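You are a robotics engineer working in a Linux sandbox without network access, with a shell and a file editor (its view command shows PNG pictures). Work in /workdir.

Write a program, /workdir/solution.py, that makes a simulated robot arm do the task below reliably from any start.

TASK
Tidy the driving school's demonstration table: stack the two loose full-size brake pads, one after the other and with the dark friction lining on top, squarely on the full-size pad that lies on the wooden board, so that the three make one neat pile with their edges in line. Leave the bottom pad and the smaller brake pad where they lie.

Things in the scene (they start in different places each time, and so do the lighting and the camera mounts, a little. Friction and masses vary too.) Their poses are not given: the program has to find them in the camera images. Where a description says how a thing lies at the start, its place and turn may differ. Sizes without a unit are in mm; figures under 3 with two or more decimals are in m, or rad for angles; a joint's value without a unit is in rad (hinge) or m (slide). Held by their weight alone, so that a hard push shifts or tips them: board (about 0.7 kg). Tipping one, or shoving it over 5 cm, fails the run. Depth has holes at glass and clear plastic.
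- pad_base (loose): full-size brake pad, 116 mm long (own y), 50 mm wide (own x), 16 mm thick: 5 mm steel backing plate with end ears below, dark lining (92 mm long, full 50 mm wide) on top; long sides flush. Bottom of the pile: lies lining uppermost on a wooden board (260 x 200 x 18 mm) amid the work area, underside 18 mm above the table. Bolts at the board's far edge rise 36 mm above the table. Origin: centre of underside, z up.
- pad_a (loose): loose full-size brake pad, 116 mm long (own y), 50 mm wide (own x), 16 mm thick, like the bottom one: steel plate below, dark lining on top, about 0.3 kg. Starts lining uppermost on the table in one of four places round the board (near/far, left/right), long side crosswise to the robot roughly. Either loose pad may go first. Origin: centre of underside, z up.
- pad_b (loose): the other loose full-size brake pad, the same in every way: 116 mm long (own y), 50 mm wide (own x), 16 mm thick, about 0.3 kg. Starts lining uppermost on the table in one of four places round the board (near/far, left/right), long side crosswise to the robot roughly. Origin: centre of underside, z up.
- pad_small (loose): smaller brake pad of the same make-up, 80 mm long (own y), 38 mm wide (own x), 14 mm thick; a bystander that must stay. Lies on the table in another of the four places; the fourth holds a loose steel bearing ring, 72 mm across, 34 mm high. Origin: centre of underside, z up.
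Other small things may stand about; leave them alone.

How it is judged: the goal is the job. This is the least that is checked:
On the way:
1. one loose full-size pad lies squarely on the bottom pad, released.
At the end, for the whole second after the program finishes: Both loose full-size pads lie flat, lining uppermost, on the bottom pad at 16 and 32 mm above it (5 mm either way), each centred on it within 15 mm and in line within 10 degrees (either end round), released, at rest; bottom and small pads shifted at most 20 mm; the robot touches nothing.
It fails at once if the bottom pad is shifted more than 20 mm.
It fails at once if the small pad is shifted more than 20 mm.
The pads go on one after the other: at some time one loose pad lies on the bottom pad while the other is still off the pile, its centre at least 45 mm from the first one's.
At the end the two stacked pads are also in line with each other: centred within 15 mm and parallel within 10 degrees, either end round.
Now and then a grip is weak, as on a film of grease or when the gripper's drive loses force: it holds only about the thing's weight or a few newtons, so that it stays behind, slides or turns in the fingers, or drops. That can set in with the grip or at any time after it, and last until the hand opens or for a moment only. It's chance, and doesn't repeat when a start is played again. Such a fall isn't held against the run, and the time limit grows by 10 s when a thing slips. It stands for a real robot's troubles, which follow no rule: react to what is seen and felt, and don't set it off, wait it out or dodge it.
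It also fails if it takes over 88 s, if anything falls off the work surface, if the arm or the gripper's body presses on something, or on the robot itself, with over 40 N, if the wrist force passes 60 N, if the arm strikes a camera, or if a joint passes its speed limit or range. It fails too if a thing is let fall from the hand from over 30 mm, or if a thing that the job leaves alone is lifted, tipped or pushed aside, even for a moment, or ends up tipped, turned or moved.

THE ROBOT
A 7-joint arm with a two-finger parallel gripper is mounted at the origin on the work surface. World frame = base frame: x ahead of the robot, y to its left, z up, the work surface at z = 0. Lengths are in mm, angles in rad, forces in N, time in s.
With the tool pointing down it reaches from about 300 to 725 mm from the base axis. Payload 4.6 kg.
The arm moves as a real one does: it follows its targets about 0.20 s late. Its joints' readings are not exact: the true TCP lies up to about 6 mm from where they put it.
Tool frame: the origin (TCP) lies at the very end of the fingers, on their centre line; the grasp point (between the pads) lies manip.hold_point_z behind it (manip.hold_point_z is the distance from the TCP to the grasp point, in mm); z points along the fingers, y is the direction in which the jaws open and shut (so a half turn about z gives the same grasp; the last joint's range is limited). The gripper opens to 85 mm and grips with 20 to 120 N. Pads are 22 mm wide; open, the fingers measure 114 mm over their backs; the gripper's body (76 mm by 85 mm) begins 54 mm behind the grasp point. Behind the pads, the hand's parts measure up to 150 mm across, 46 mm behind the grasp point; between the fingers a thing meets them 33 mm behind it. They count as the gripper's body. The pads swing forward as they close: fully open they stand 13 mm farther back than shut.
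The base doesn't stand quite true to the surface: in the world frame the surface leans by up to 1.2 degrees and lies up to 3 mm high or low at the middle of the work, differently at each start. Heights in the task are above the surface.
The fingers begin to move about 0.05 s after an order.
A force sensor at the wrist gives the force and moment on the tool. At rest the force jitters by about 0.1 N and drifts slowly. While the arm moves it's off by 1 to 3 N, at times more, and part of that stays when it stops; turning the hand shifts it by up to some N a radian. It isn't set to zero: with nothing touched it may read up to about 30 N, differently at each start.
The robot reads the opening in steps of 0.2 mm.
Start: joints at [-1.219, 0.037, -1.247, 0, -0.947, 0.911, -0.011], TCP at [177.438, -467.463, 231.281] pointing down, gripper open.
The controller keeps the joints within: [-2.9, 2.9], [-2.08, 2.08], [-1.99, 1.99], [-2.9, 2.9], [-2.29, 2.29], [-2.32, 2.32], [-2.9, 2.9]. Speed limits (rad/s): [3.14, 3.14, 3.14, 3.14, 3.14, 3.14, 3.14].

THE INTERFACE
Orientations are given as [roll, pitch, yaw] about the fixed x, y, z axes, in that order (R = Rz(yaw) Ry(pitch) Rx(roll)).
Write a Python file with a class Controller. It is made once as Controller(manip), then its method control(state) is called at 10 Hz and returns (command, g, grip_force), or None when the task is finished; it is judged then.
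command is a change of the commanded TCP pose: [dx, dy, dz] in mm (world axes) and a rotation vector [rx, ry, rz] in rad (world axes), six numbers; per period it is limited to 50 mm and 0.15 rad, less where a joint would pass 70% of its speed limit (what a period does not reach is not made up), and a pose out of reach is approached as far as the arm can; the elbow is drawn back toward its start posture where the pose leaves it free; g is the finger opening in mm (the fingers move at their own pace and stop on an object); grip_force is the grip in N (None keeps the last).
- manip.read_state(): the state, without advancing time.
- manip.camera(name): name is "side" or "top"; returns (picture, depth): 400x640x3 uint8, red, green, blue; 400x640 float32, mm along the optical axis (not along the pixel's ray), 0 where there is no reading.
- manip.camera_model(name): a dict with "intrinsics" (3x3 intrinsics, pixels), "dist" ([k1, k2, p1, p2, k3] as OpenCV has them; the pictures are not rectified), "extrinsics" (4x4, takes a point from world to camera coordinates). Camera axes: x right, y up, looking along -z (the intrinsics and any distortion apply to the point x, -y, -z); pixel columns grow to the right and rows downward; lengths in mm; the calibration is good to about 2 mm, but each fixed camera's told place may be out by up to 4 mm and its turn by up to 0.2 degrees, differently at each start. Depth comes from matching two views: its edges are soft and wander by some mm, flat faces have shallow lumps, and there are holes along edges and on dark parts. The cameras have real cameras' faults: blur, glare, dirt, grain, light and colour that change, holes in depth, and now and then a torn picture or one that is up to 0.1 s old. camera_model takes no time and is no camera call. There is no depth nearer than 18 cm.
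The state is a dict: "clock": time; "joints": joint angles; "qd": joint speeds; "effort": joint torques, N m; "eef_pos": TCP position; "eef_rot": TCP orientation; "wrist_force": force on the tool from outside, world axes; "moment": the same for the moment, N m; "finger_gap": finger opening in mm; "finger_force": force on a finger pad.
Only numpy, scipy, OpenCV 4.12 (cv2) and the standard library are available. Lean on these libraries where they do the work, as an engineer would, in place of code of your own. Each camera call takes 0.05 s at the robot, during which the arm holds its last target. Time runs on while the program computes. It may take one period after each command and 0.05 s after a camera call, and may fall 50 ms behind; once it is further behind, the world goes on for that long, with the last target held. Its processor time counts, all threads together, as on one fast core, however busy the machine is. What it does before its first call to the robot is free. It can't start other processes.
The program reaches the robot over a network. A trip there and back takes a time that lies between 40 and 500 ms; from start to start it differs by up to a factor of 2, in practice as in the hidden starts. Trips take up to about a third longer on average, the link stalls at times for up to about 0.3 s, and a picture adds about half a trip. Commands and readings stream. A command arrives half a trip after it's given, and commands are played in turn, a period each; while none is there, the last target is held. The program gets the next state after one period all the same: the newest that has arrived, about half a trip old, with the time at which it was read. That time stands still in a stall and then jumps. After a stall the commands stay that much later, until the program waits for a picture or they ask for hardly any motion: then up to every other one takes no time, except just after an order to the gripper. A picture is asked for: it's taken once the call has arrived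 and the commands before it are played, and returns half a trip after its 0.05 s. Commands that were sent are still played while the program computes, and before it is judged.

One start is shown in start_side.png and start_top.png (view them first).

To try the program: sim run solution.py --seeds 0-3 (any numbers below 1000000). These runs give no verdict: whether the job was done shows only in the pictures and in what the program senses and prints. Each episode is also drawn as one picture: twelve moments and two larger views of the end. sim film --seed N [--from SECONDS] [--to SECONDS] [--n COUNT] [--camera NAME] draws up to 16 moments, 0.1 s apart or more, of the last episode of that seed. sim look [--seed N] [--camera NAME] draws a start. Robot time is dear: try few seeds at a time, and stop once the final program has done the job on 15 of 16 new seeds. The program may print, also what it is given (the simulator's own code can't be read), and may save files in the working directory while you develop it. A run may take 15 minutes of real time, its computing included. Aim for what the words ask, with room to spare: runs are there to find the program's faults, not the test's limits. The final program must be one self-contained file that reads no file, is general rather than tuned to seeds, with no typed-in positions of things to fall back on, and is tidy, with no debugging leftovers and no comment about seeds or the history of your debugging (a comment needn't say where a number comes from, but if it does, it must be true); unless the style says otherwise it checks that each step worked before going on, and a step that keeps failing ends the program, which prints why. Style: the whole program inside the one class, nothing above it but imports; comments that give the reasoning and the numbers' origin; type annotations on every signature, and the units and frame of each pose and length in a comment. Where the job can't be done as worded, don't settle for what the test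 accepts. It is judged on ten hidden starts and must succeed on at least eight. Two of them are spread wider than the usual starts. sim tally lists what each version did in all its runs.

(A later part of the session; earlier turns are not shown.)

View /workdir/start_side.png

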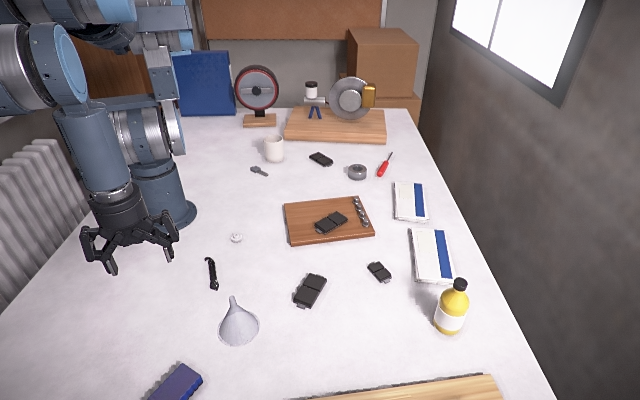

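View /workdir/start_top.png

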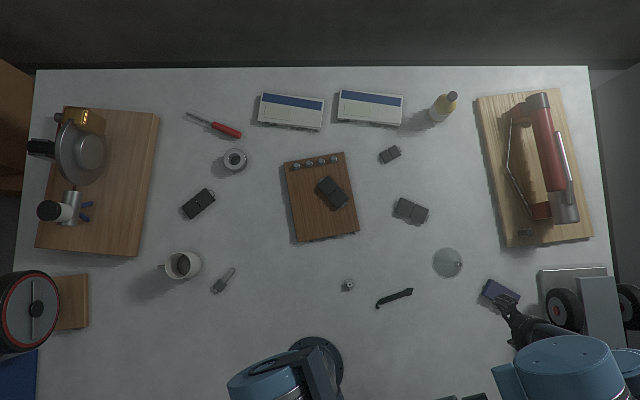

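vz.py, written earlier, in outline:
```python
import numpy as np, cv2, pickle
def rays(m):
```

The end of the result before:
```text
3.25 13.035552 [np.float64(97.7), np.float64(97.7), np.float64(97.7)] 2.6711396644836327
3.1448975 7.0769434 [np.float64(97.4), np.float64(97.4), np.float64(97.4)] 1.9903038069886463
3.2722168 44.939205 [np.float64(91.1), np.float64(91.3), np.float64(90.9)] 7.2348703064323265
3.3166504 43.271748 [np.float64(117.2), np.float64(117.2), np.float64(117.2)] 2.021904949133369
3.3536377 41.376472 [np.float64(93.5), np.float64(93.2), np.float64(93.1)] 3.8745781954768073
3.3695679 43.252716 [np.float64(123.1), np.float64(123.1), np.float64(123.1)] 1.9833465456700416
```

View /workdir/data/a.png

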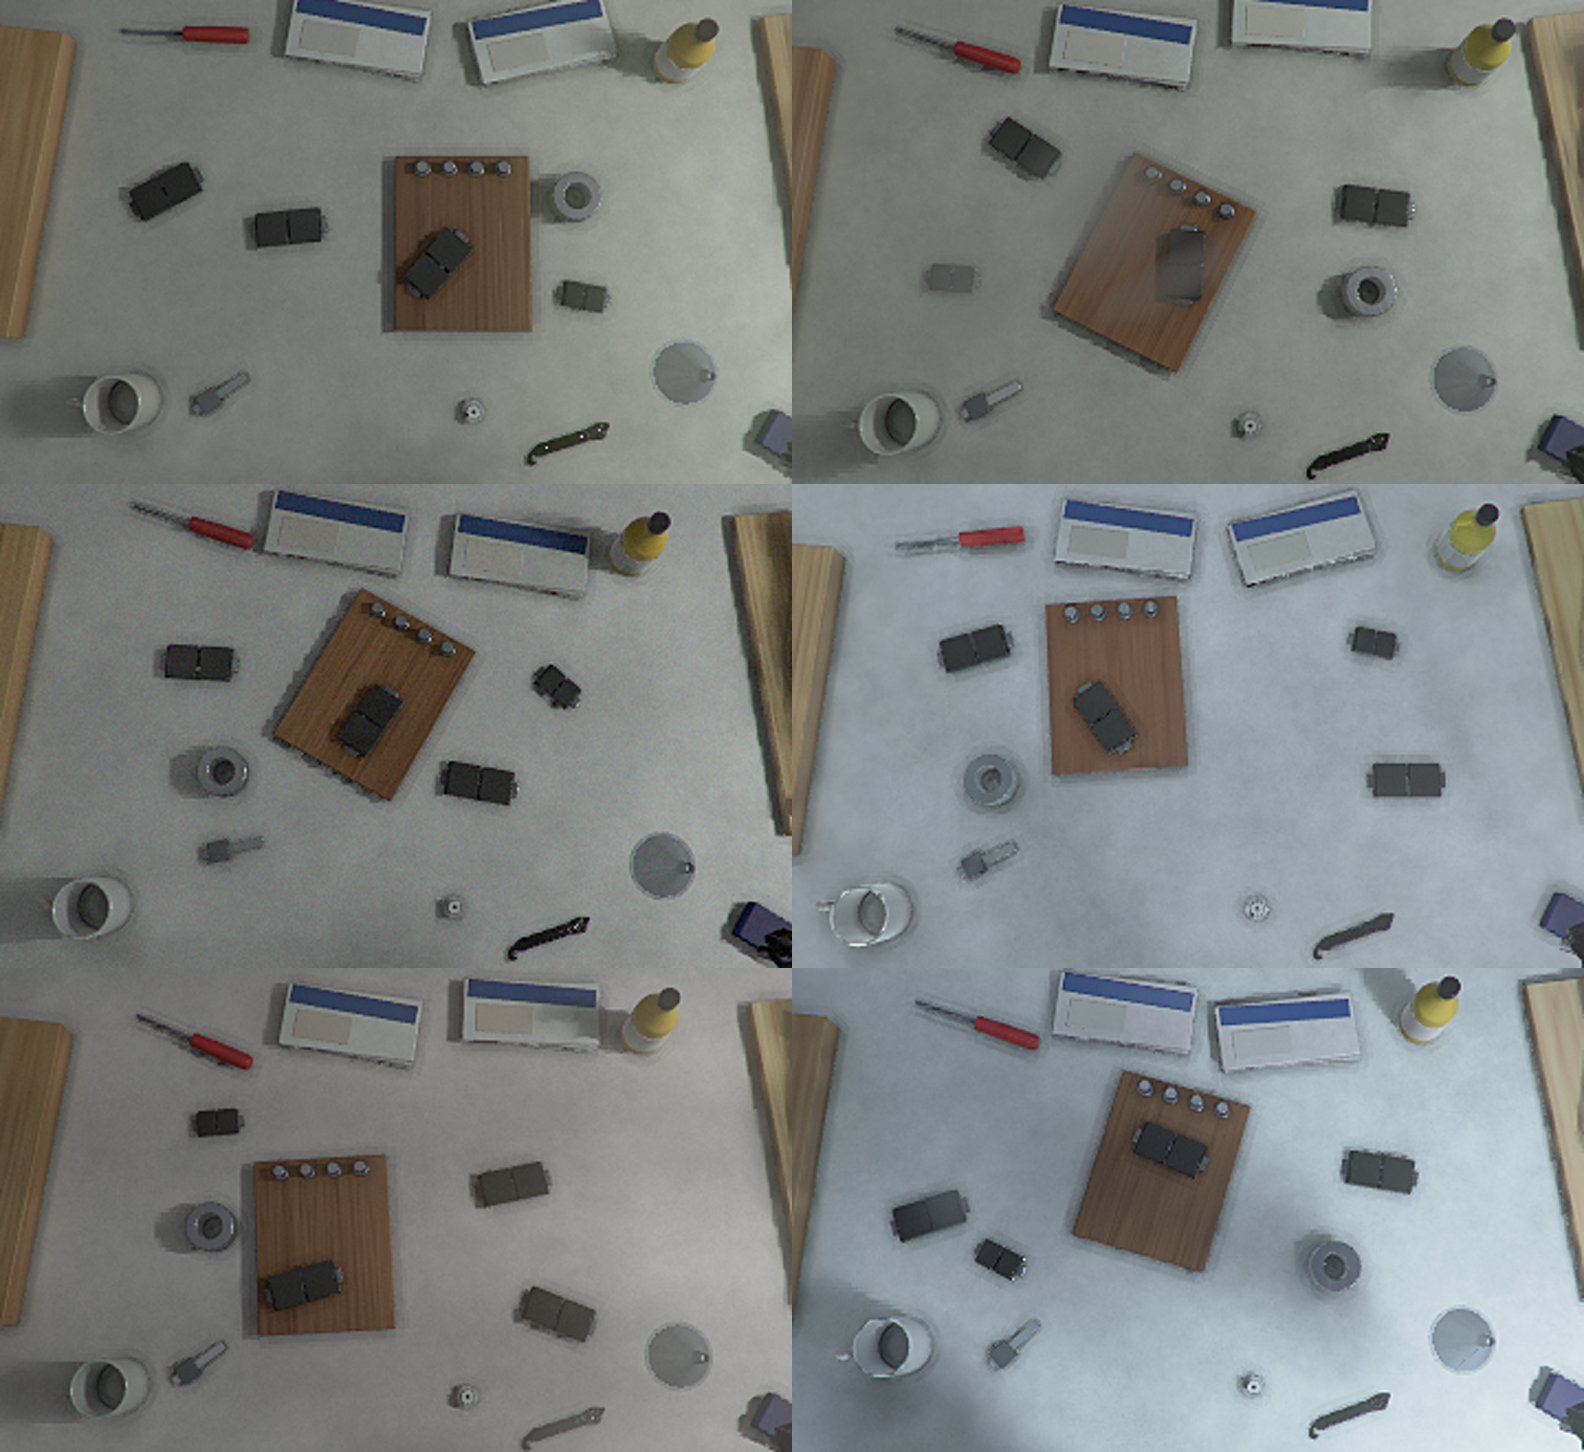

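```bash
cd /workdir; cat > v3.py <<'E'
from vz import *
import time
def plane(m,dp):
    o,r=rays(m);P=o+r*dp[...,None]
    ok=(dp>0)&(P[...,0]>250)&(P[...,0]<780)&(abs(P[...,1])<450)&(abs(P[...,2])<25)
    Q=P[ok]; w=np.ones(len(Q),bool);A=np.c_[Q[:,:2]-[520,0],np.ones(len(Q))]
    for t in (10,6,5,5,5,5):
        pl=np.linalg.lstsq(A[w],Q[w,2],rcond=None)[0]; e=Q[:,2]-A@pl; w=abs(e)<t
    return pl
def samp(m,im,pl,X,Y,h):
    uv=proj(m,np.stack([X,Y,h+pl[0]*(X-520)+pl[1]*Y+pl[2]],-1)).astype(np.float32)
    return cv2.remap(im,uv[...,0],uv[...,1],cv2.INTER_CUBIC)
rows=[]
for n in range(6):
    d=pickle.load(open(f'data/p{n}.pkl','rb'))
    ims={c:np.median([x[0] for x in d[c]],0).astype(np.float32) for c in('top','side')}
    pl={c:plane(d[c+'_m'],np.median([x[1] for x in d[c]],0)) for c in ims}
    for c in pl: print(pl[c].round(4),end=' ');pl[c][2]=0
    X,Y=np.meshgrid(np.arange(270,780,2.5),np.arange(-480,480,2.5))
    L=np.log(samp(d['top_m'],ims['top'],pl['top'],X,Y,20)[...,0].clip(1)+10)
    best=np.full(L.shape,-9.);ba=best.copy()
    u,v=np.meshgrid(np.arange(-24,25)*2.5,np.arange(-24,25)*2.5)
    for a in np.radians(np.arange(0,180,5)):
        l=u*np.cos(a)+v*np.sin(a);w=-u*np.sin(a)+v*np.cos(a);S=[]
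        for s in(1,-1):
            for p,q,hp,hq in((l,w,47,22),(w,l,25,42)):
                e=(s*p-hp)/3;k=e*np.exp(-e*e/2)*(abs(q)<hq);k=np.where(k>0,k/k[k>0].sum(),-k/k[k<0].sum())
                S.append(cv2.filter2D(L,-1,k))
        s=np.prod(np.clip(S,1e-3,9),0)**.25;ba[s>best]=a;best=np.maximum(best,s)
    row=[];print()
    for i in range(5):
        j=np.unravel_index(best.argmax(),best.shape);x,y,a=X[j],Y[j],ba[j];print('  ',x,y,np.degrees(a).round(),best[j].round(3))
        best[np.hypot(X-x,Y-y)<45]=-9
        if i<3:
          l,w=np.meshgrid(np.arange(-75,75,.6),np.arange(-50,50,.6))
          for c in ims:
            row.append(255*(samp(d[c+'_m'],ims[c],pl[c],x+l*np.cos(a)-w*np.sin(a),y+l*np.sin(a)+w*np.cos(a),20)[...,::-1].clip(0)/200)**.7)
    rows.append(np.hstack(row))
cv2.imwrite('data/a.png',np.vstack(rows))
E
python3 v3.py
```

View /workdir/data/a.png

```text
[ 1.9700e-02  3.5000e-03 -4.3673e+00] [ 1.840e-02  2.400e-03 -8.767e+00] 
   510.0 160.0 95.0 0.501
   560.0 347.5 120.0 0.445
   462.5 -57.5 140.0 0.188
   550.0 -242.5 100.0 0.169
   437.5 -20.0 75.0 0.156
[-0.0015  0.0129 -0.3531] [-0.0044  0.014   1.5975] 
   565.0 -297.5 80.0 0.433
   652.5 215.0 55.0 0.339
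   427.5 -262.5 90.0 0.24
   772.5 90.0 95.0 0.141
   275.0 410.0 70.0 0.123
[5.9000e-03 1.4200e-02 7.5032e+00] [ 0.0076  0.0156 -1.7043] 
   432.5 -147.5 80.0 0.726
   602.5 270.0 90.0 0.602
   522.5 15.0 145.0 0.295
   570.0 -270.0 45.0 0.227
   432.5 255.0 90.0 0.208
[-1.7700e-02  3.2000e-03  3.2615e+00] [-1.7700e-02 -1.0000e-03 -4.8475e+00] 
   635.0 305.0 105.0 0.555
   425.0 -332.5 90.0 0.367
   527.5 110.0 35.0 0.293
   630.0 -300.0 90.0 0.156
   487.5 87.5 25.0 0.12
[-0.0137 -0.0047 -2.2683] [-1.3400e-02  5.0000e-04  5.0365e+00] 
   555.0 -180.0 105.0 0.297
   365.0 -245.0 70.0 0.268
   400.0 127.5 110.0 0.265
   645.0 267.5 90.0 0.183
   495.0 300.0 90.0 0.152
[-2.0000e-04  1.6000e-02  2.8045e+00] [5.0000e-04 1.8400e-02 2.1095e+00] 
   555.0 -307.5 80.0 0.464
   500.0 355.0 110.0 0.384
   592.5 2.5 65.0 0.298
   300.0 382.5 55.0 0.2
   270.0 242.5 0.0 0.172
[ WARN:0@12.956] global loadsave.cpp:1063 imwrite_ Unsupported depth image for selected encoder is fallbacked to CV_8U.
```

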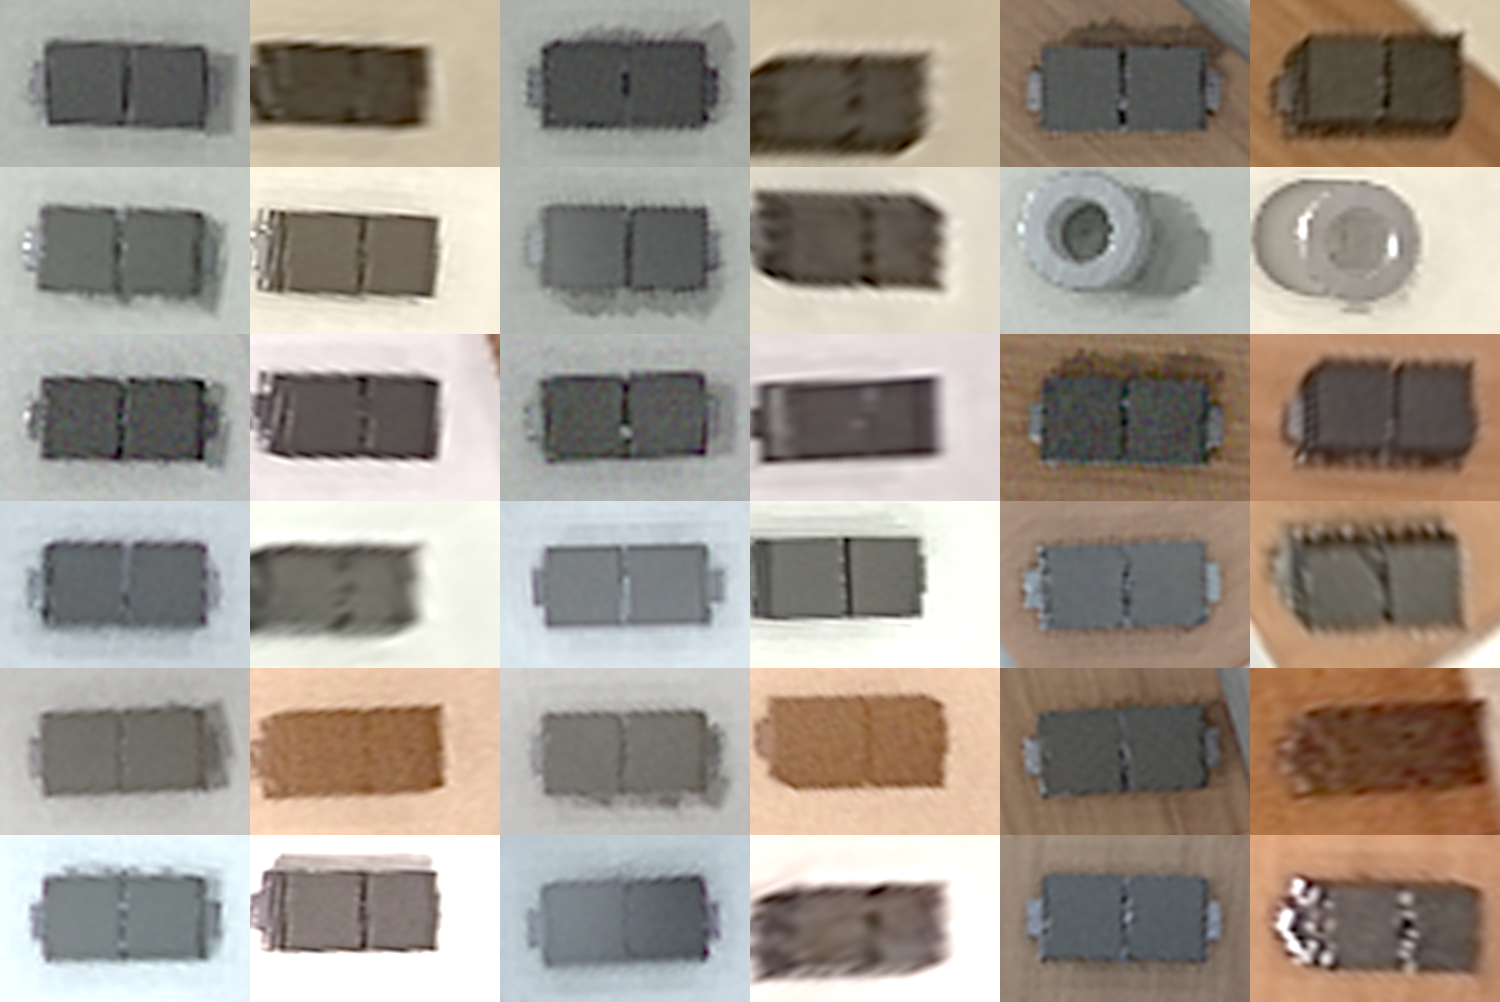

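```bash
cd /workdir; cat > probe2.py <<'E'
import numpy as np, pickle
from scipy.spatial.transform import Rotation as R
class Controller:
    def __init__(s, manip):
        s.m=manip; s.gen=s.run(); s.g=85; s.f=60; s.log=[]; s.pics={}
    def control(s, st):
        s.st=st
        try: c=next(s.gen)
        except StopIteration:
            pickle.dump((s.log,s.pics),open('/workdir/data/e2.pkl','wb')); return None
        s.log.append((s.tag,st,s.p.copy(),s.g))
        return c,s.g,s.f
    def go(s,p,yaw,T,w=8):
        p=np.array(p,float); r=R.from_euler('xyz',[np.pi,0,yaw]); d=np.r_[p-s.p,(r*s.r.inv()).as_rotvec()]; s.r=r
        n=int(T*10); u=np.diff((1-np.cos(np.linspace(0,np.pi,n+1)))/2)
        for k in u: s.p=s.p+d[:3]*k; yield d*k
        yield from s.wait(w)
    def wait(s,n):
        for i in range(n): yield np.zeros(6)
    def touch(s,v,thr,zmin):
        f0=s.st['wrist_force'][2]
        while s.st['wrist_force'][2]-f0<thr and s.p[2]>zmin:
            s.p[2]-=v; yield np.array([0,0,-v,0,0,0])
        yield from s.wait(6)
    def snap(s,k): s.pics[k]={c:s.m.camera(c) for c in('top','side')}
    def run(s):
        s.p=s.st['eef_pos'].copy(); s.r=R.from_euler('xyz',s.st['eef_rot'])
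        y=np.radians(-87);s.tag='go';s.g=76
        yield from s.go([510,158,130],y,2.5)
        s.tag='down';yield from s.go([510,158,12],y,1)
        s.tag='touch';yield from s.touch(.4,4,-22)
        s.tag='up';yield from s.go(s.p+[0,0,10],y,.4)
        s.tag='close';s.g=30;yield from s.wait(12)
        s.tag='lift';yield from s.go(s.p+[0,0,65],y,.8);s.snap('lift')
        y=np.radians(-40)
        s.tag='carry';yield from s.go([462,-57,s.p[2]],y,1.5);s.snap('hover')
        s.tag='down2';yield from s.go(s.p-[0,0,23],y,.6)
        s.tag='touch2';yield from s.touch(.4,5,20)
        s.tag='open';s.g=72;yield from s.wait(10)
        s.tag='up';yield from s.go(s.p+[0,0,100],y,.8);s.snap('up')
        s.tag='away';yield from s.go([330,-330,200],-.8,1.5);s.snap('away')
        s.tag='away';yield from s.go([350,330,200],.8,2.5);s.snap('away2')
        yield from s.wait(1)
E
sim run probe2.py --seeds 0; python3 - <<'E'
import pickle,numpy as np,cv2
np.set_printoptions(precision=2,suppress=True,linewidth=200)
log,pics=pickle.load(open('/workdir/data/e2.pkl','rb'))
f0=log[0][1]['wrist_force']
for t,s,p,g in log[:235]: print(t,'%.2f'%s['clock'],s['eef_pos']-p,'%.1f'%p[2],s['wrist_force']-f0,'%.1f %.1f'%(s['finger_gap'],s['finger_force']),'%.2f'%abs(s['qd']).max())
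print(log[200][1]['joints'],log[-1][1]['joints'])
cv2.imwrite('/workdir/data/a.png',np.vstack([np.hstack([pics[k][c][0][...,::-1] for c in('top','side')]) for k in ('hover','up','away','away2')]))
E
```

View /workdir/data/a.png

```text
seed 0: ran (34.82 s)
  peaks (forces smoothed over 0.04 s; joint_speed as a share of its limit): {'wrist_N': 33.87, 'joint_speed': 0.42}
seed 0 drawn, picture: /workdir/pics/film_7_0.png
1 run
go 0.00 [-1.31 -2.47  0.4 ] 230.6 [0. 0. 0.] 85.4 0.0 0.01
go 0.03 [-5.23 -9.82  1.58] 229.4 [ 0.05 -0.06  0.09] 85.4 0.0 0.00
go 0.13 [-11.69 -21.93   3.52] 227.5 [-0.13 -0.24  0.03] 84.9 0.0 0.01
go 0.22 [-20.47 -38.46   6.3 ] 224.8 [-0.28  0.13 -0.07] 76.3 0.0 0.02
go 0.32 [-30.19 -57.76   9.52] 221.4 [-0.3  -0.49  0.51] 76.0 0.0 0.10
go 0.43 [-39.61 -75.12  12.33] 217.3 [-0.18 -0.4   0.34] 76.0 0.0 0.19
go 0.54 [-49.29 -93.48  15.37] 212.7 [-0.64 -0.39 -0.99] 76.0 0.0 0.27
go 0.62 [ -60.67 -115.29   18.96] 207.6 [-0.91 -0.23 -0.23] 76.0 0.0 0.36
go 0.72 [ -69.39 -132.2    21.79] 202.0 [-1.11 -1.12  0.14] 76.0 0.0 0.49
go 0.84 [ -73.46 -140.84   23.33] 196.1 [-0.32 -1.04  0.05] 76.0 0.0 0.65
go 0.93 [ -81.64 -156.92   26.03] 190.0 [-0.39 -0.82 -1.01] 76.0 0.0 0.77
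go 1.03 [ -84.81 -163.83   27.16] 183.7 [0.25 0.46 0.99] 76.0 0.0 0.92
go 1.14 [ -86.4  -167.7    27.75] 177.3 [0.26 0.47 0.29] 76.0 0.0 1.06
go 1.22 [ -92.94 -180.53   29.76] 171.1 [ 1.09  0.25 -0.97] 76.0 0.0 1.15
go 1.34 [ -88.43 -172.88   28.35] 164.9 [-0.55  0.53 -1.73] 76.0 0.0 1.28
go 1.42 [ -92.6  -181.07   29.57] 159.0 [-0.46 -0.15 -1.3 ] 76.0 0.0 1.32
go 1.54 [ -85.85 -167.24   27.35] 153.4 [-0.36  1.19 -0.08] 76.0 0.0 1.33
go 1.62 [ -85.72 -167.04   27.38] 148.3 [0.7  0.82 1.82] 76.0 0.0 1.30
go 1.72 [ -83.01 -160.73   25.74] 143.7 [ 0.89  1.59 -0.15] 76.0 0.0 1.23
go 1.82 [ -76.51 -148.79   23.84] 139.6 [-0.05  0.4  -1.02] 76.0 0.0 1.13
go 1.93 [ -65.88 -128.54   20.76] 136.2 [1.75 0.13 0.45] 76.0 0.0 0.99
go 2.02 [ -60.4  -117.5    19.09] 133.5 [ 0.66 -0.15  0.2 ] 76.0 0.0 0.88
go 2.12 [-49.73 -96.36  15.76] 131.6 [-0.32  0.4   0.3 ] 76.0 0.0 0.74
go 2.23 [-38.54 -74.23  12.21] 130.4 [0.5  0.72 0.28] 76.0 0.0 0.60
go 2.33 [-27.96 -53.32   8.8 ] 130.0 [1.02 1.58 0.14] 76.0 0.0 0.48
go 2.42 [-19.7  -36.99   6.07] 130.0 [ 0.89  0.43 -0.24] 76.0 0.0 0.41
go 2.54 [-10.26 -18.31   2.93] 130.0 [-0.47  0.04  0.03] 76.0 0.0 0.29
go 2.63 [-5.6  -9.31  1.49] 130.0 [ 0.52  0.23 -0.02] 76.0 0.0 0.19
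go 2.74 [-2.31 -3.7   0.68] 130.0 [ 0.78  0.45 -0.66] 76.0 0.0 0.09
go 2.83 [-1.16 -1.86  0.45] 130.0 [ 0.46  0.07 -0.02] 76.0 0.0 0.04
go 2.92 [-0.5  -0.96  0.36] 130.0 [ 0.91 -0.23 -0.15] 76.0 0.0 0.02
go 3.01 [-0.23 -0.64  0.35] 130.0 [ 0.46 -0.28  0.17] 76.0 0.0 0.01
go 3.14 [-0.06 -0.39  0.3 ] 130.0 [ 0.7  -0.17 -0.02] 76.0 0.0 0.01
down 3.24 [-0.01 -0.29  3.16] 127.1 [ 0.46 -0.11 -0.1 ] 76.0 0.0 0.00
down 3.33 [ 0.01 -0.27 11.53] 118.7 [ 0.58 -0.14 -0.06] 76.0 0.0 0.00
down 3.43 [ 0.03 -0.23 24.58] 105.7 [ 0.58 -0.19 -0.08] 76.0 0.0 0.00
down 3.52 [ 0.   -0.23 40.96] 89.2 [ 0.45 -0.14 -0.12] 76.0 0.0 0.01
down 3.64 [ 0.43 -0.08 56.85] 71.0 [ 0.25 -0.34 -0.1 ] 76.0 0.0 0.08
down 3.74 [ 0.44 -0.05 68.16] 52.8 [ 0.31 -0.51  0.43] 76.0 0.0 0.15
down 3.84 [ 0.38 -0.1  73.43] 36.3 [0.96 0.02 0.63] 76.0 0.0 0.21
down 3.91 [ 0.37 -0.07 77.05] 23.3 [ 1.15  0.05 -0.12] 76.0 0.0 0.23
down 4.04 [ 0.32 -0.08 63.46] 14.9 [ 0.53 -0.18  0.8 ] 76.0 0.0 0.25
down 4.13 [ 0.27 -0.13 50.38] 12.0 [ 0.62 -2.03 -0.09] 76.0 0.0 0.25
down 4.22 [ 0.2  -0.12 35.21] 12.0 [ 0.72 -1.03  0.21] 76.0 0.0 0.22
down 4.31 [ 0.12 -0.16 23.11] 12.0 [ 0.63 -0.03 -0.7 ] 76.0 0.0 0.18
down 4.43 [ 0.01 -0.18  9.84] 12.0 [ 0.1   0.07 -0.36] 76.0 0.0 0.11
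down 4.54 [ 0.   -0.2   3.91] 12.0 [ 0.67  0.21 -0.35] 76.0 0.0 0.05
down 4.63 [ 0.1  -0.17  1.89] 12.0 [ 0.66  0.1  -0.05] 76.0 0.0 0.02
down 4.74 [ 0.2  -0.12  0.99] 12.0 [ 0.4  -0.18  0.16] 76.0 0.0 0.01
down 4.83 [ 0.19 -0.12  0.66] 12.0 [ 0.42 -0.17  0.07] 76.0 0.0 0.00
down 4.94 [ 0.15 -0.15  0.47] 12.0 [ 0.62 -0.08  0.2 ] 76.0 0.0 0.00
touch 5.03 [ 0.12 -0.16  0.78] 11.6 [ 0.46 -0.13 -0.03] 76.0 0.0 0.00
touch 5.12 [ 0.08 -0.16  1.13] 11.2 [ 0.39 -0.11  0.1 ] 76.0 0.0 0.00
touch 5.22 [ 0.06 -0.18  1.48] 10.8 [ 0.47 -0.03 -0.05] 76.0 0.0 0.00
touch 5.33 [ 0.08 -0.17  1.84] 10.4 [ 0.43 -0.2   0.2 ] 76.0 0.0 0.00
touch 5.44 [ 0.05 -0.16  1.98] 10.0 [ 0.21 -0.04  0.33] 76.0 0.0 0.00
touch 5.53 [ 0.03 -0.18  2.07] 9.6 [ 0.46 -0.36  0.14] 76.0 0.0 0.00
touch 5.63 [ 0.03 -0.18  2.07] 9.2 [ 0.3  -0.07  0.08] 76.0 0.0 0.01
touch 5.74 [ 0.03 -0.17  2.05] 8.8 [ 0.77 -0.17  0.27] 76.0 0.0 0.01
touch 5.84 [ 0.04 -0.18  2.06] 8.4 [ 0.8  -0.29  0.06] 76.0 0.0 0.01
touch 5.93 [ 0.04 -0.19  2.08] 8.0 [0.74 0.15 0.04] 76.0 0.0 0.01
touch 6.04 [ 0.03 -0.17  2.06] 7.6 [ 0.68 -0.18  0.18] 76.0 0.0 0.01
touch 6.12 [ 0.05 -0.18  2.16] 7.2 [ 0.5  -0.01 -0.01] 76.0 0.0 0.01
touch 6.21 [ 0.04 -0.18  2.2 ] 6.8 [ 0.42 -0.16  0.03] 76.0 0.0 0.01
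touch 6.33 [ 0.04 -0.17  2.13] 6.4 [ 0.46 -0.34  0.21] 76.0 0.0 0.01
touch 6.43 [ 0.03 -0.18  2.08] 6.0 [ 0.41 -0.13  0.11] 76.0 0.0 0.01
touch 6.54 [ 0.04 -0.17  2.05] 5.6 [ 0.42 -0.12  0.16] 76.0 0.0 0.00
touch 6.64 [ 0.05 -0.17  2.06] 5.2 [ 0.65 -0.21  0.27] 76.0 0.0 0.01
touch 6.74 [ 0.04 -0.19  2.06] 4.8 [0.49 0.05 0.15] 76.0 0.0 0.01
touch 6.84 [ 0.02 -0.19  2.04] 4.4 [0.45 0.01 0.13] 76.0 0.0 0.01
touch 6.92 [ 0.03 -0.17  2.16] 4.0 [ 0.24 -0.08  0.18] 76.0 0.0 0.01
touch 7.04 [ 0.03 -0.19  2.05] 3.6 [0.47 0.05 0.18] 76.0 0.0 0.00
touch 7.14 [ 0.03 -0.16  2.07] 3.2 [ 0.51 -0.01  0.4 ] 76.0 0.0 0.01
touch 7.22 [ 0.04 -0.17  2.16] 2.8 [0.35 0.03 0.05] 76.0 0.0 0.00
touch 7.33 [ 0.03 -0.16  2.09] 2.4 [ 0.5  -0.03 -0.06] 76.0 0.0 0.01
touch 7.43 [ 0.03 -0.19  2.09] 2.0 [ 0.55 -0.04  0.14] 76.0 0.0 0.01
touch 7.52 [ 0.04 -0.19  2.16] 1.6 [ 0.66 -0.16  0.06] 76.0 0.0 0.01
touch 7.64 [ 0.04 -0.17  2.06] 1.2 [ 0.68 -0.01  0.09] 76.0 0.0 0.01
touch 7.72 [ 0.04 -0.17  2.16] 0.8 [0.82 0.1  0.06] 76.0 0.0 0.01
touch 7.83 [ 0.02 -0.2   2.09] 0.4 [0.53 0.01 0.25] 76.0 0.0 0.01
touch 7.92 [ 0.05 -0.19  2.13] 0.0 [0.61 0.17 0.3 ] 76.0 0.0 0.01
touch 8.03 [ 0.04 -0.18  2.08] -0.4 [ 0.47 -0.27  0.05] 76.0 0.0 0.01
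touch 8.14 [ 0.02 -0.16  2.04] -0.8 [ 0.53 -0.1   0.33] 76.0 0.0 0.01
touch 8.23 [ 0.07 -0.19  2.11] -1.2 [ 0.7  -0.02  0.37] 76.0 0.0 0.01
touch 8.33 [ 0.04 -0.18  2.09] -1.6 [ 0.65 -0.54  0.2 ] 76.0 0.0 0.00
touch 8.43 [ 0.04 -0.19  2.13] -2.0 [ 0.57 -0.2   0.17] 76.0 0.0 0.01
touch 8.54 [ 0.03 -0.17  2.07] -2.4 [ 0.67 -0.07  0.2 ] 76.0 0.0 0.01
touch 8.60 [ 0.03 -0.17  2.23] -2.8 [ 0.57 -0.17  0.19] 76.0 0.0 0.01
touch 8.72 [ 0.04 -0.19  2.13] -3.2 [ 0.75 -0.08  0.19] 76.0 0.0 0.01
touch 8.84 [ 0.03 -0.18  2.06] -3.6 [ 0.51 -0.11  0.15] 76.0 0.0 0.01
touch 8.93 [ 0.04 -0.17  2.08] -4.0 [ 0.15 -0.11  0.08] 76.0 0.0 0.00
touch 9.01 [ 0.04 -0.18  2.19] -4.4 [ 0.5  -0.1   0.25] 76.0 0.0 0.01
touch 9.13 [ 0.02 -0.17  2.08] -4.8 [ 0.47 -0.17  0.22] 76.0 0.0 0.01
touch 9.22 [ 0.05 -0.18  2.17] -5.2 [ 0.39 -0.45  0.17] 76.0 0.0 0.01
touch 9.33 [ 0.04 -0.17  2.1 ] -5.6 [ 0.59 -0.06  0.12] 76.0 0.0 0.01
touch 9.44 [ 0.05 -0.16  2.07] -6.0 [ 0.36 -0.04  0.56] 76.0 0.0 0.01
touch 9.53 [ 0.05 -0.17  2.1 ] -6.4 [ 0.75 -0.25 -0.11] 76.0 0.0 0.01
touch 9.62 [ 0.05 -0.17  2.13] -6.8 [ 0.8  -0.07  0.41] 76.0 0.0 0.01
touch 9.73 [ 0.04 -0.19  2.08] -7.2 [ 0.47 -0.16  0.04] 76.0 0.0 0.01
touch 9.83 [ 0.05 -0.21  2.1 ] -7.6 [ 0.48 -0.32  0.29] 76.0 0.0 0.01
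touch 9.94 [ 0.05 -0.2   2.07] -8.0 [ 0.58 -0.07  0.06] 76.0 0.0 0.01
touch 10.04 [ 0.05 -0.2   2.06] -8.4 [ 0.31 -0.12  0.24] 76.0 0.0 0.01
touch 10.13 [ 0.06 -0.21  2.1 ] -8.8 [ 0.72 -0.23 -0.01] 76.0 0.0 0.01
touch 10.22 [ 0.04 -0.2   2.13] -9.2 [0.32 0.07 0.34] 76.0 0.0 0.01
touch 10.34 [ 0.06 -0.21  2.07] -9.6 [ 0.58 -0.25  0.05] 76.0 0.0 0.00
touch 10.43 [ 0.05 -0.21  2.09] -10.0 [ 0.65 -0.26  0.11] 76.0 0.0 0.01
touch 10.52 [ 0.05 -0.2   2.16] -10.4 [ 0.54 -0.06  0.13] 76.0 0.0 0.01
touch 10.63 [ 0.07 -0.2   1.97] -10.4 [-1.36 -0.8  10.36] 76.0 5.0 0.00
touch 10.74 [ 0.08 -0.2   1.93] -10.4 [-3.19 -1.41 17.95] 76.0 8.9 0.00
touch 10.84 [ 0.09 -0.2   1.87] -10.4 [-4.81 -1.75 25.02] 76.0 12.4 0.00
touch 10.94 [ 0.11 -0.18  1.84] -10.4 [-6.09 -2.25 30.25] 76.1 15.0 0.01
touch 11.03 [ 0.12 -0.18  1.82] -10.4 [-6.79 -2.41 32.04] 76.1 15.9 0.00
touch 11.14 [ 0.12 -0.18  1.82] -10.4 [-7.22 -2.59 32.85] 76.1 16.3 0.01
up 11.22 [ 0.11 -0.18  0.34] -8.9 [-7.26 -2.3  32.6 ] 76.1 16.4 0.00
up 11.34 [ 0.1  -0.19 -3.2 ] -5.4 [-7.12 -2.32 32.92] 76.1 16.4 0.00
up 11.43 [ 0.1  -0.19 -6.73] -1.9 [-7.1  -2.51 33.16] 76.1 16.5 0.00
up 11.54 [ 0.1  -0.21 -8.21] -0.4 [-7.23 -2.51 32.99] 76.1 16.5 0.00
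up 11.63 [ 0.18 -0.19 -8.05] -0.4 [-7.11 -3.01 17.95] 76.1 8.7 0.01
up 11.74 [ 0.34 -0.12 -7.07] -0.4 [ 0.88 -0.61 -0.17] 76.0 0.0 0.04
up 11.82 [-0.12 -0.26 -5.  ] -0.4 [ 0.29 -0.47 -0.07] 76.0 0.0 0.04
up 11.93 [-0.01 -0.23 -1.98] -0.4 [ 1.11 -0.38  0.17] 76.0 0.0 0.02
up 12.03 [ 0.09 -0.21 -0.74] -0.4 [ 0.58 -0.44 -0.19] 76.0 0.0 0.01
up 12.14 [ 0.06 -0.2  -0.18] -0.4 [ 0.62 -0.13 -0.2 ] 76.0 0.0 0.00
up 12.23 [ 0.05 -0.21 -0.  ] -0.4 [ 0.6   0.05 -0.06] 76.0 0.0 0.00
up 12.34 [ 0.06 -0.22  0.12] -0.4 [ 0.63 -0.13 -0.13] 76.0 0.0 0.00
close 12.42 [ 0.05 -0.21  0.16] -0.4 [ 0.39 -0.04 -0.32] 76.0 0.0 0.00
close 12.52 [ 0.05 -0.21  0.19] -0.4 [ 0.67 -0.06 -0.32] 76.0 0.0 0.00
close 12.63 [ 0.05 -0.21  0.23] -0.4 [0.47 0.04 0.22] 76.0 0.0 0.00
close 12.72 [ 0.06 -0.22  0.24] -0.4 [ 0.47  0.14 -0.04] 68.0 0.0 0.01
close 12.82 [ 0.06 -0.22  0.24] -0.4 [ 0.62  0.03 -0.1 ] 53.5 0.0 0.00
close 12.93 [-0.3  -0.28  0.25] -0.4 [-19.71   0.38  27.54] 36.8 14.0 0.08
close 13.03 [-2.06 -0.42  0.89] -0.4 [-12.74  -5.01  21.25] 30.2 10.6 0.00
close 13.14 [-2.06 -0.41  0.88] -0.4 [-12.69  -4.92  21.16] 30.2 10.6 0.00
close 13.22 [-2.05 -0.41  0.89] -0.4 [-13.    -5.14  21.12] 30.2 10.5 0.00
close 13.34 [-2.02 -0.42  0.9 ] -0.4 [-12.9   -4.78  21.1 ] 30.2 10.5 0.00
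close 13.44 [-2.05 -0.42  0.87] -0.4 [-12.95  -4.86  20.97] 30.2 10.5 0.00
close 13.54 [-2.04 -0.41  0.89] -0.4 [-12.99  -5.09  21.16] 30.2 10.5 0.00
lift 13.63 [-2.03 -0.42 -1.58] 2.1 [-12.83  -4.88  21.19] 30.2 10.5 0.00
lift 13.73 [-2.03 -0.42 -8.63] 9.1 [-12.69  -4.86  21.25] 30.2 10.5 0.00
lift 13.83 [ -2.06  -0.4  -19.17] 19.7 [-13.05  -4.95  21.04] 30.2 10.5 0.00
lift 13.93 [ -1.94  -0.38 -31.55] 32.1 [-6.19 -2.1   9.8 ] 30.2 4.8 0.01
lift 14.03 [ -0.84  -0.05 -42.9 ] 44.5 [-0.12 -0.38 -0.41] 30.0 0.0 0.03
lift 14.12 [  0.14   0.24 -49.27] 55.1 [ 0.82 -0.26 -0.03] 30.0 0.0 0.09
lift 14.24 [ -0.02   0.16 -46.15] 62.1 [ 0.41 -0.17 -0.47] 30.0 0.0 0.12
lift 14.33 [  0.17   0.12 -38.7 ] 64.6 [0.62 0.02 0.34] 30.0 0.0 0.15
lift 14.43 [  0.27   0.12 -28.07] 64.6 [ 0.25 -0.07 -0.41] 30.0 0.0 0.15
lift 14.52 [  0.3    0.12 -18.02] 64.6 [0.64 0.44 0.61] 30.0 0.0 0.14
lift 14.63 [ 0.3   0.05 -8.05] 64.6 [ 0.55 -0.5   0.06] 30.0 0.0 0.09
lift 14.73 [ 0.25 -0.05 -3.19] 64.6 [ 0.49 -0.26  0.44] 30.0 0.0 0.05
lift 14.80 [ 0.15 -0.11 -1.63] 64.6 [ 0.46 -0.2   0.23] 30.0 0.0 0.03
lift 14.94 [-0.02 -0.2  -0.36] 64.6 [ 0.41 -0.41 -0.01] 30.0 0.0 0.00
lift 15.03 [-0.05 -0.2  -0.13] 64.6 [ 0.43 -0.23 -0.01] 30.0 0.0 0.00
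lift 15.13 [-0.01 -0.21  0.07] 64.6 [ 0.49 -0.01 -0.  ] 30.0 0.0 0.00
carry 15.23 [0.52 2.16 0.14] 64.6 [ 0.63 -0.48 -0.08] 30.0 0.0 0.00
carry 15.87 [2.1  9.09 0.25] 64.6 [ 0.46 -0.04  0.02] 30.0 0.0 0.01
carry 15.97 [ 4.59 20.32  0.26] 64.6 [ 0.34  0.16 -0.13] 30.0 0.0 0.00
carry 16.08 [ 8.11 34.64  0.82] 64.6 [ 1.04 -0.07 -0.03] 30.0 0.0 0.10
carry 16.16 [11.71 50.67  0.98] 64.6 [0.65 0.35 0.1 ] 30.0 0.0 0.23
carry 16.28 [14.44 63.24  0.75] 64.6 [ 0.62 -0.03 -0.25] 30.0 0.0 0.48
carry 16.38 [17.05 74.54  0.76] 64.6 [-0.3  -0.25 -0.03] 30.0 0.0 0.69
carry 16.40 [21.62 94.87  0.78] 64.6 [-0.63 -0.33  0.54] 30.0 0.0 0.73
carry 16.57 [20.97 91.22  0.84] 64.6 [-0.28  0.17 -0.13] 30.0 0.0 0.92
carry 16.66 [22.58 98.19  0.84] 64.6 [-0.11  0.56  0.56] 30.0 0.0 0.95
carry 16.77 [21.94 94.55  0.86] 64.6 [-0.85  0.74  0.65] 30.0 0.0 1.15
carry 16.88 [20.33 86.85  0.87] 64.6 [ 1.01 -0.03  0.26] 30.0 0.0 1.24
carry 16.98 [18.06 76.61  0.85] 64.6 [0.18 0.22 0.42] 30.0 0.0 1.24
carry 17.08 [14.96 62.85  0.84] 64.6 [-0.17 -0.84  1.36] 30.0 0.0 1.17
carry 17.15 [12.57 52.35  0.84] 64.6 [-0.99  0.75  1.1 ] 30.0 0.0 1.09
carry 17.27 [ 7.96 32.5   0.79] 64.6 [-0.85 -0.36  0.77] 30.0 0.0 0.90
carry 17.38 [ 4.58 18.03  0.79] 64.6 [-0.97 -0.48 -0.85] 30.0 0.0 0.67
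carry 17.44 [ 3.   11.34  0.79] 64.6 [-1.09 -0.68 -0.98] 30.0 0.0 0.52
carry 17.57 [1.06 3.36 0.74] 64.6 [-1.31  0.28 -0.49] 30.0 0.0 0.21
carry 17.67 [0.54 1.21 0.62] 64.6 [-1.27  0.05  0.08] 30.0 0.0 0.10
carry 17.77 [0.22 0.32 0.47] 64.6 [-1.22  0.12 -0.07] 30.0 0.0 0.04
carry 17.88 [-0.01  0.02  0.33] 64.6 [-1.02  0.31 -0.01] 30.0 0.0 0.01
carry 17.98 [-0.1  -0.1   0.29] 64.6 [-1.05  0.42  0.2 ] 30.0 0.0 0.01
down2 18.08 [-0.2  -0.16  1.77] 63.1 [-0.78  0.2  -0.07] 30.0 0.0 0.00
down2 18.76 [ 0.09 -0.28  5.99] 58.9 [-0.98  0.2   0.06] 30.0 0.0 0.00
down2 18.86 [ 0.06 -0.28 11.74] 53.1 [-0.87  0.3   0.19] 30.0 0.0 0.00
down2 18.96 [-0.09 -0.27 17.16] 47.4 [-0.82  0.08  0.28] 30.0 0.0 0.01
down2 19.03 [-0.25 -0.24 20.4 ] 43.1 [-1.13  0.02  0.27] 30.0 0.0 0.04
down2 19.15 [ 0.01 -0.28 17.96] 41.6 [-1.04 -0.35  0.44] 30.0 0.0 0.06
down2 19.24 [-0.01 -0.28 13.42] 41.6 [-1.65  0.23  0.31] 30.0 0.0 0.07
down2 19.36 [-0.06 -0.26  7.61] 41.6 [-1.32 -0.32 -0.92] 30.0 0.0 0.06
down2 19.45 [-0.1  -0.18  4.02] 41.6 [-1.3   0.34  0.13] 30.0 0.0 0.04
down2 19.56 [-0.07 -0.17  1.65] 41.6 [-0.66 -0.04  0.13] 30.0 0.0 0.02
down2 19.65 [-0.01 -0.17  0.86] 41.6 [-0.86  0.23  0.22] 30.0 0.0 0.01
down2 19.76 [ 0.08 -0.2   0.51] 41.6 [-0.85  0.17  0.04] 30.0 0.0 0.00
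down2 19.86 [ 0.06 -0.19  0.38] 41.6 [-0.82  0.09  0.44] 30.0 0.0 0.00
down2 19.94 [ 0.09 -0.18  0.33] 41.6 [-0.89  0.2   0.22] 30.0 0.0 0.00
touch2 20.05 [ 0.11 -0.2   0.67] 41.2 [-1.04  0.07  0.08] 30.0 0.0 0.00
touch2 20.12 [ 0.14 -0.19  1.06] 40.8 [-1.02  0.12  0.31] 30.0 0.0 0.00
touch2 20.24 [ 0.17 -0.21  1.41] 40.4 [-0.92  0.17  0.43] 30.0 0.0 0.00
touch2 20.36 [ 0.19 -0.2   1.75] 40.0 [-0.98  0.31  0.27] 30.0 0.0 0.00
touch2 20.44 [ 0.15 -0.18  2.  ] 39.6 [-0.7   0.31  0.3 ] 30.0 0.0 0.00
touch2 20.56 [-0.02 -0.18  1.99] 39.2 [-0.76  0.06  0.21] 30.0 0.0 0.00
touch2 20.62 [-0.13 -0.15  2.12] 38.8 [-0.79  0.2   0.06] 30.0 0.0 0.01
touch2 20.72 [-0.08 -0.16  2.17] 38.4 [-0.87  0.03  0.1 ] 30.0 0.0 0.01
touch2 20.85 [-0.02 -0.18  2.04] 38.0 [-0.93 -0.07  0.45] 30.0 0.0 0.01
touch2 20.95 [-0.04 -0.18  2.  ] 37.6 [-0.95  0.15  0.24] 30.0 0.0 0.01
touch2 21.06 [ 0.   -0.18  2.  ] 37.2 [-0.94 -0.11  0.22] 30.0 0.0 0.01
touch2 21.14 [ 0.02 -0.18  2.05] 36.8 [-1.05  0.21  0.33] 30.0 0.0 0.01
touch2 21.24 [ 0.02 -0.17  2.06] 36.4 [-0.86  0.    0.27] 30.0 0.0 0.01
touch2 21.33 [ 0.04 -0.19  2.1 ] 36.0 [-0.58  0.12  0.19] 30.0 0.0 0.01
touch2 21.46 [ 0.05 -0.2   2.01] 35.6 [-0.95  0.38 -0.01] 30.0 0.0 0.01
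touch2 21.52 [ 0.04 -0.19  2.13] 35.2 [-0.98  0.42  0.12] 30.0 0.0 0.01
touch2 21.63 [ 0.05 -0.18  2.09] 34.8 [-0.83  0.07 -0.03] 30.0 0.0 0.01
touch2 21.75 [ 0.02 -0.19  2.02] 34.4 [-0.93  0.62 -0.03] 30.0 0.0 0.01
touch2 21.84 [ 0.06 -0.18  2.07] 34.0 [-0.62  0.23  0.27] 30.0 0.0 0.01
touch2 21.95 [ 0.03 -0.18  2.02] 33.6 [-0.96  0.11  0.2 ] 30.0 0.0 0.00
touch2 22.06 [ 0.03 -0.19  2.  ] 33.2 [-0.9  0.2  0.3] 30.0 0.0 0.01
touch2 22.14 [ 0.03 -0.18  2.05] 32.8 [-0.69  0.21  0.25] 30.0 0.0 0.00
touch2 22.15 [ 0.05 -0.18  2.43] 32.4 [-1.13  0.25 -0.02] 30.0 0.0 0.01
touch2 22.35 [ 0.04 -0.18  2.02] 32.0 [-0.96  0.48  0.04] 30.0 0.0 0.01
touch2 22.46 [ 0.03 -0.19  2.07] 31.6 [-0.88  0.39  0.1 ] 30.0 0.0 0.00
touch2 22.54 [ 0.04 -0.19  2.19] 31.2 [-0.78 -0.04  0.09] 30.0 0.0 0.01
touch2 22.64 [ 0.03 -0.2   2.12] 30.8 [-1.07  0.02  0.15] 30.0 0.0 0.01
touch2 22.76 [ 0.07 -0.19  2.09] 30.4 [-1.87  0.46  3.77] 30.0 1.8 0.01
touch2 22.83 [ 0.09 -0.15  2.  ] 30.4 [-2.91  0.35  8.82] 30.0 4.2 0.00
touch2 22.93 [ 0.33 -0.19  1.91] 30.4 [-4.02  0.9  13.7 ] 30.0 6.8 0.01
touch2 23.05 [ 0.62 -0.23  1.83] 30.4 [-5.28  0.73 20.07] 30.0 9.8 0.00
touch2 23.13 [ 0.81 -0.24  1.77] 30.4 [-5.51  0.78 23.01] 30.0 11.4 0.01
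touch2 23.22 [ 0.92 -0.27  1.76] 30.4 [-5.98  0.99 24.2 ] 30.0 12.1 0.00
touch2 23.34 [ 0.97 -0.27  1.73] 30.4 [-5.99  0.82 25.03] 30.0 12.5 0.00
open 23.43 [ 1.01 -0.26  1.73] 30.4 [-6.12  0.91 25.42] 30.0 12.6 0.00
open 23.55 [ 1.04 -0.29  1.73] 30.4 [-6.19  0.92 25.79] 30.0 12.7 0.01
open 23.66 [ 1.05 -0.27  1.73] 30.4 [-6.25  0.91 25.78] 30.0 12.8 0.00
open 23.76 [ 0.72 -0.3   0.89] 30.4 [-0.99 -0.01  0.55] 42.1 0.2 0.02
open 23.86 [ 0.06 -0.21  0.2 ] 30.4 [-0.91  0.08  0.02] 56.9 0.0 0.00
open 23.94 [ 0.   -0.23  0.14] 30.4 [-0.6   0.18  0.3 ] 68.8 0.0 0.00
open 24.04 [ 0.01 -0.21  0.15] 30.4 [-0.96  0.11 -0.  ] 72.0 0.0 0.00
open 24.06 [ 0.02 -0.21  0.15] 30.4 [-0.91  0.01  0.  ] 72.0 0.0 0.00
open 24.06 [ 0.02 -0.21  0.15] 30.4 [-0.91  0.01  0.  ] 72.0 0.0 0.00
open 24.35 [ 0.08 -0.21  0.15] 30.4 [-0.78  0.15 -0.  ] 72.0 0.0 0.00
up 24.45 [ 0.09 -0.22 -3.65] 34.2 [-0.74  0.   -0.04] 72.0 0.0 0.00
[-0.13 -0.01 -1.7  -0.   -0.89  0.56  0.56] [ 0.74 -0.03 -1.37  0.   -0.97  0.83 -0.06]
```

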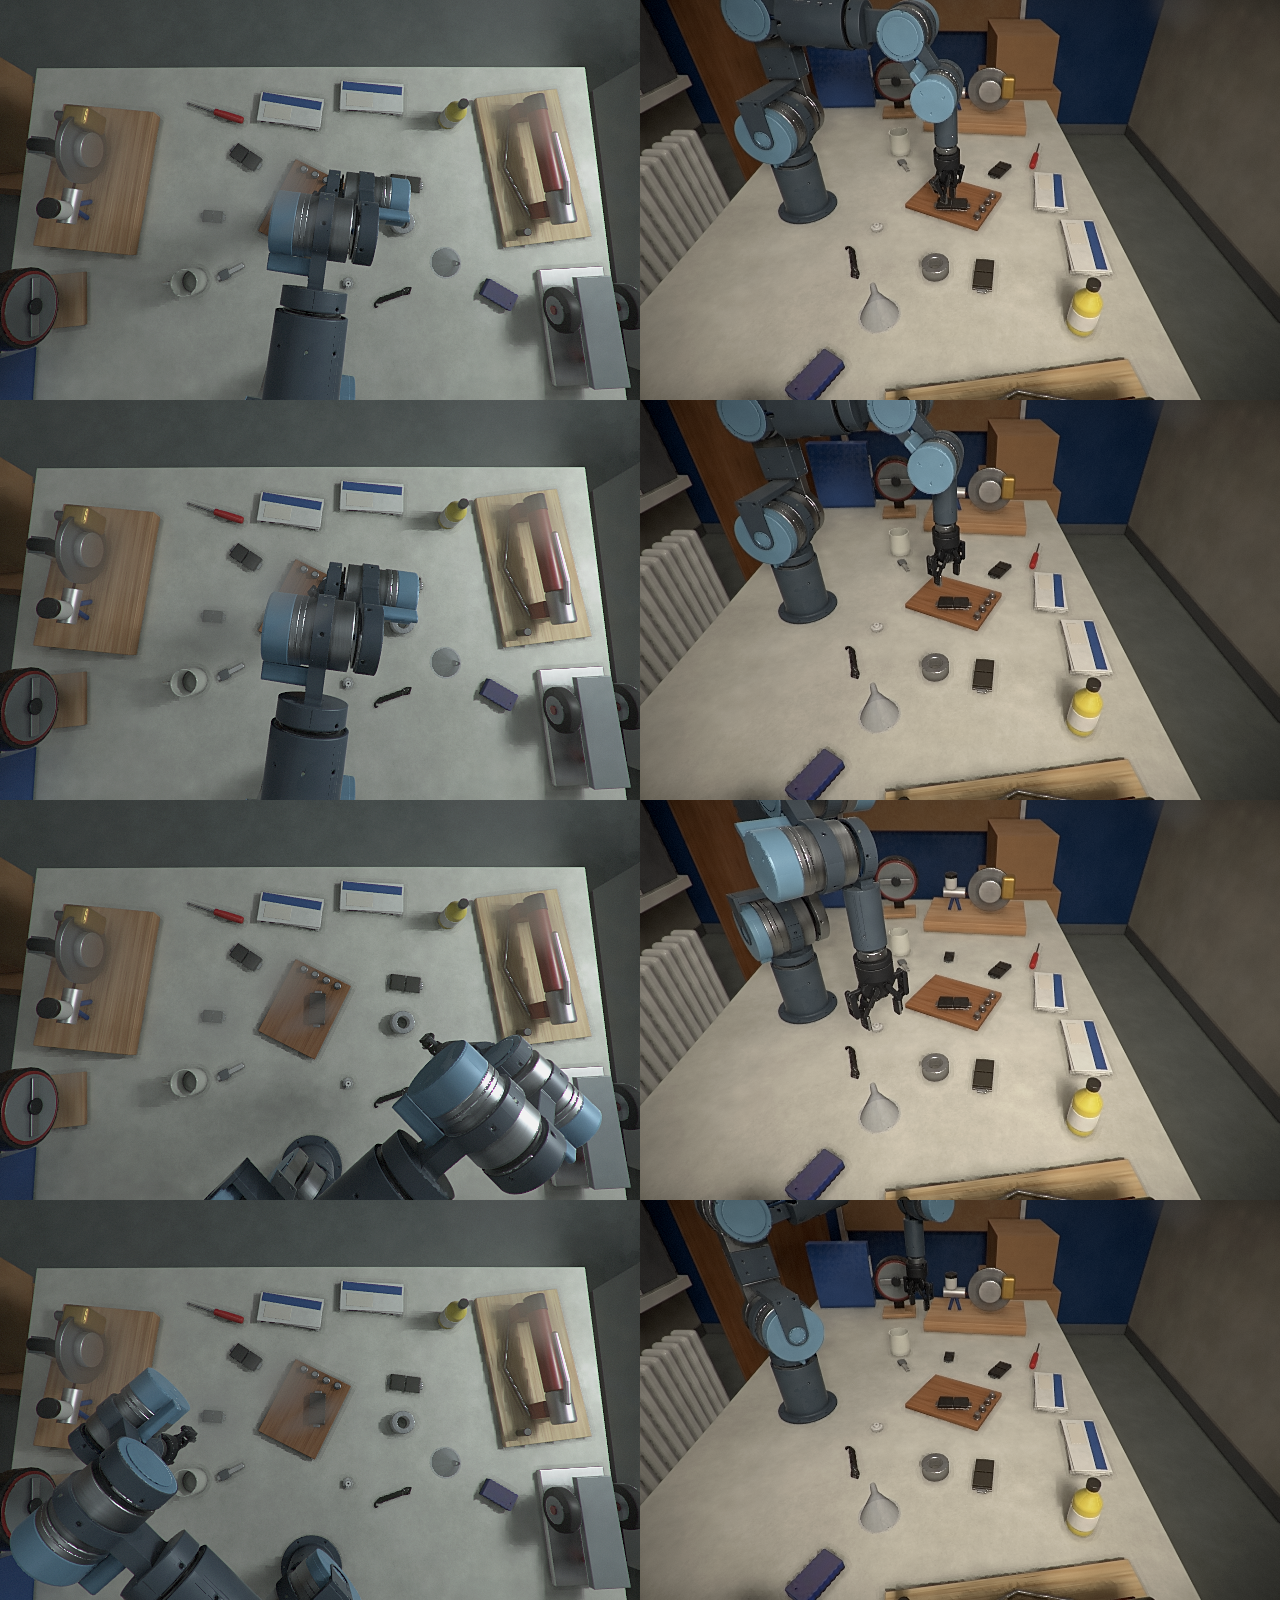

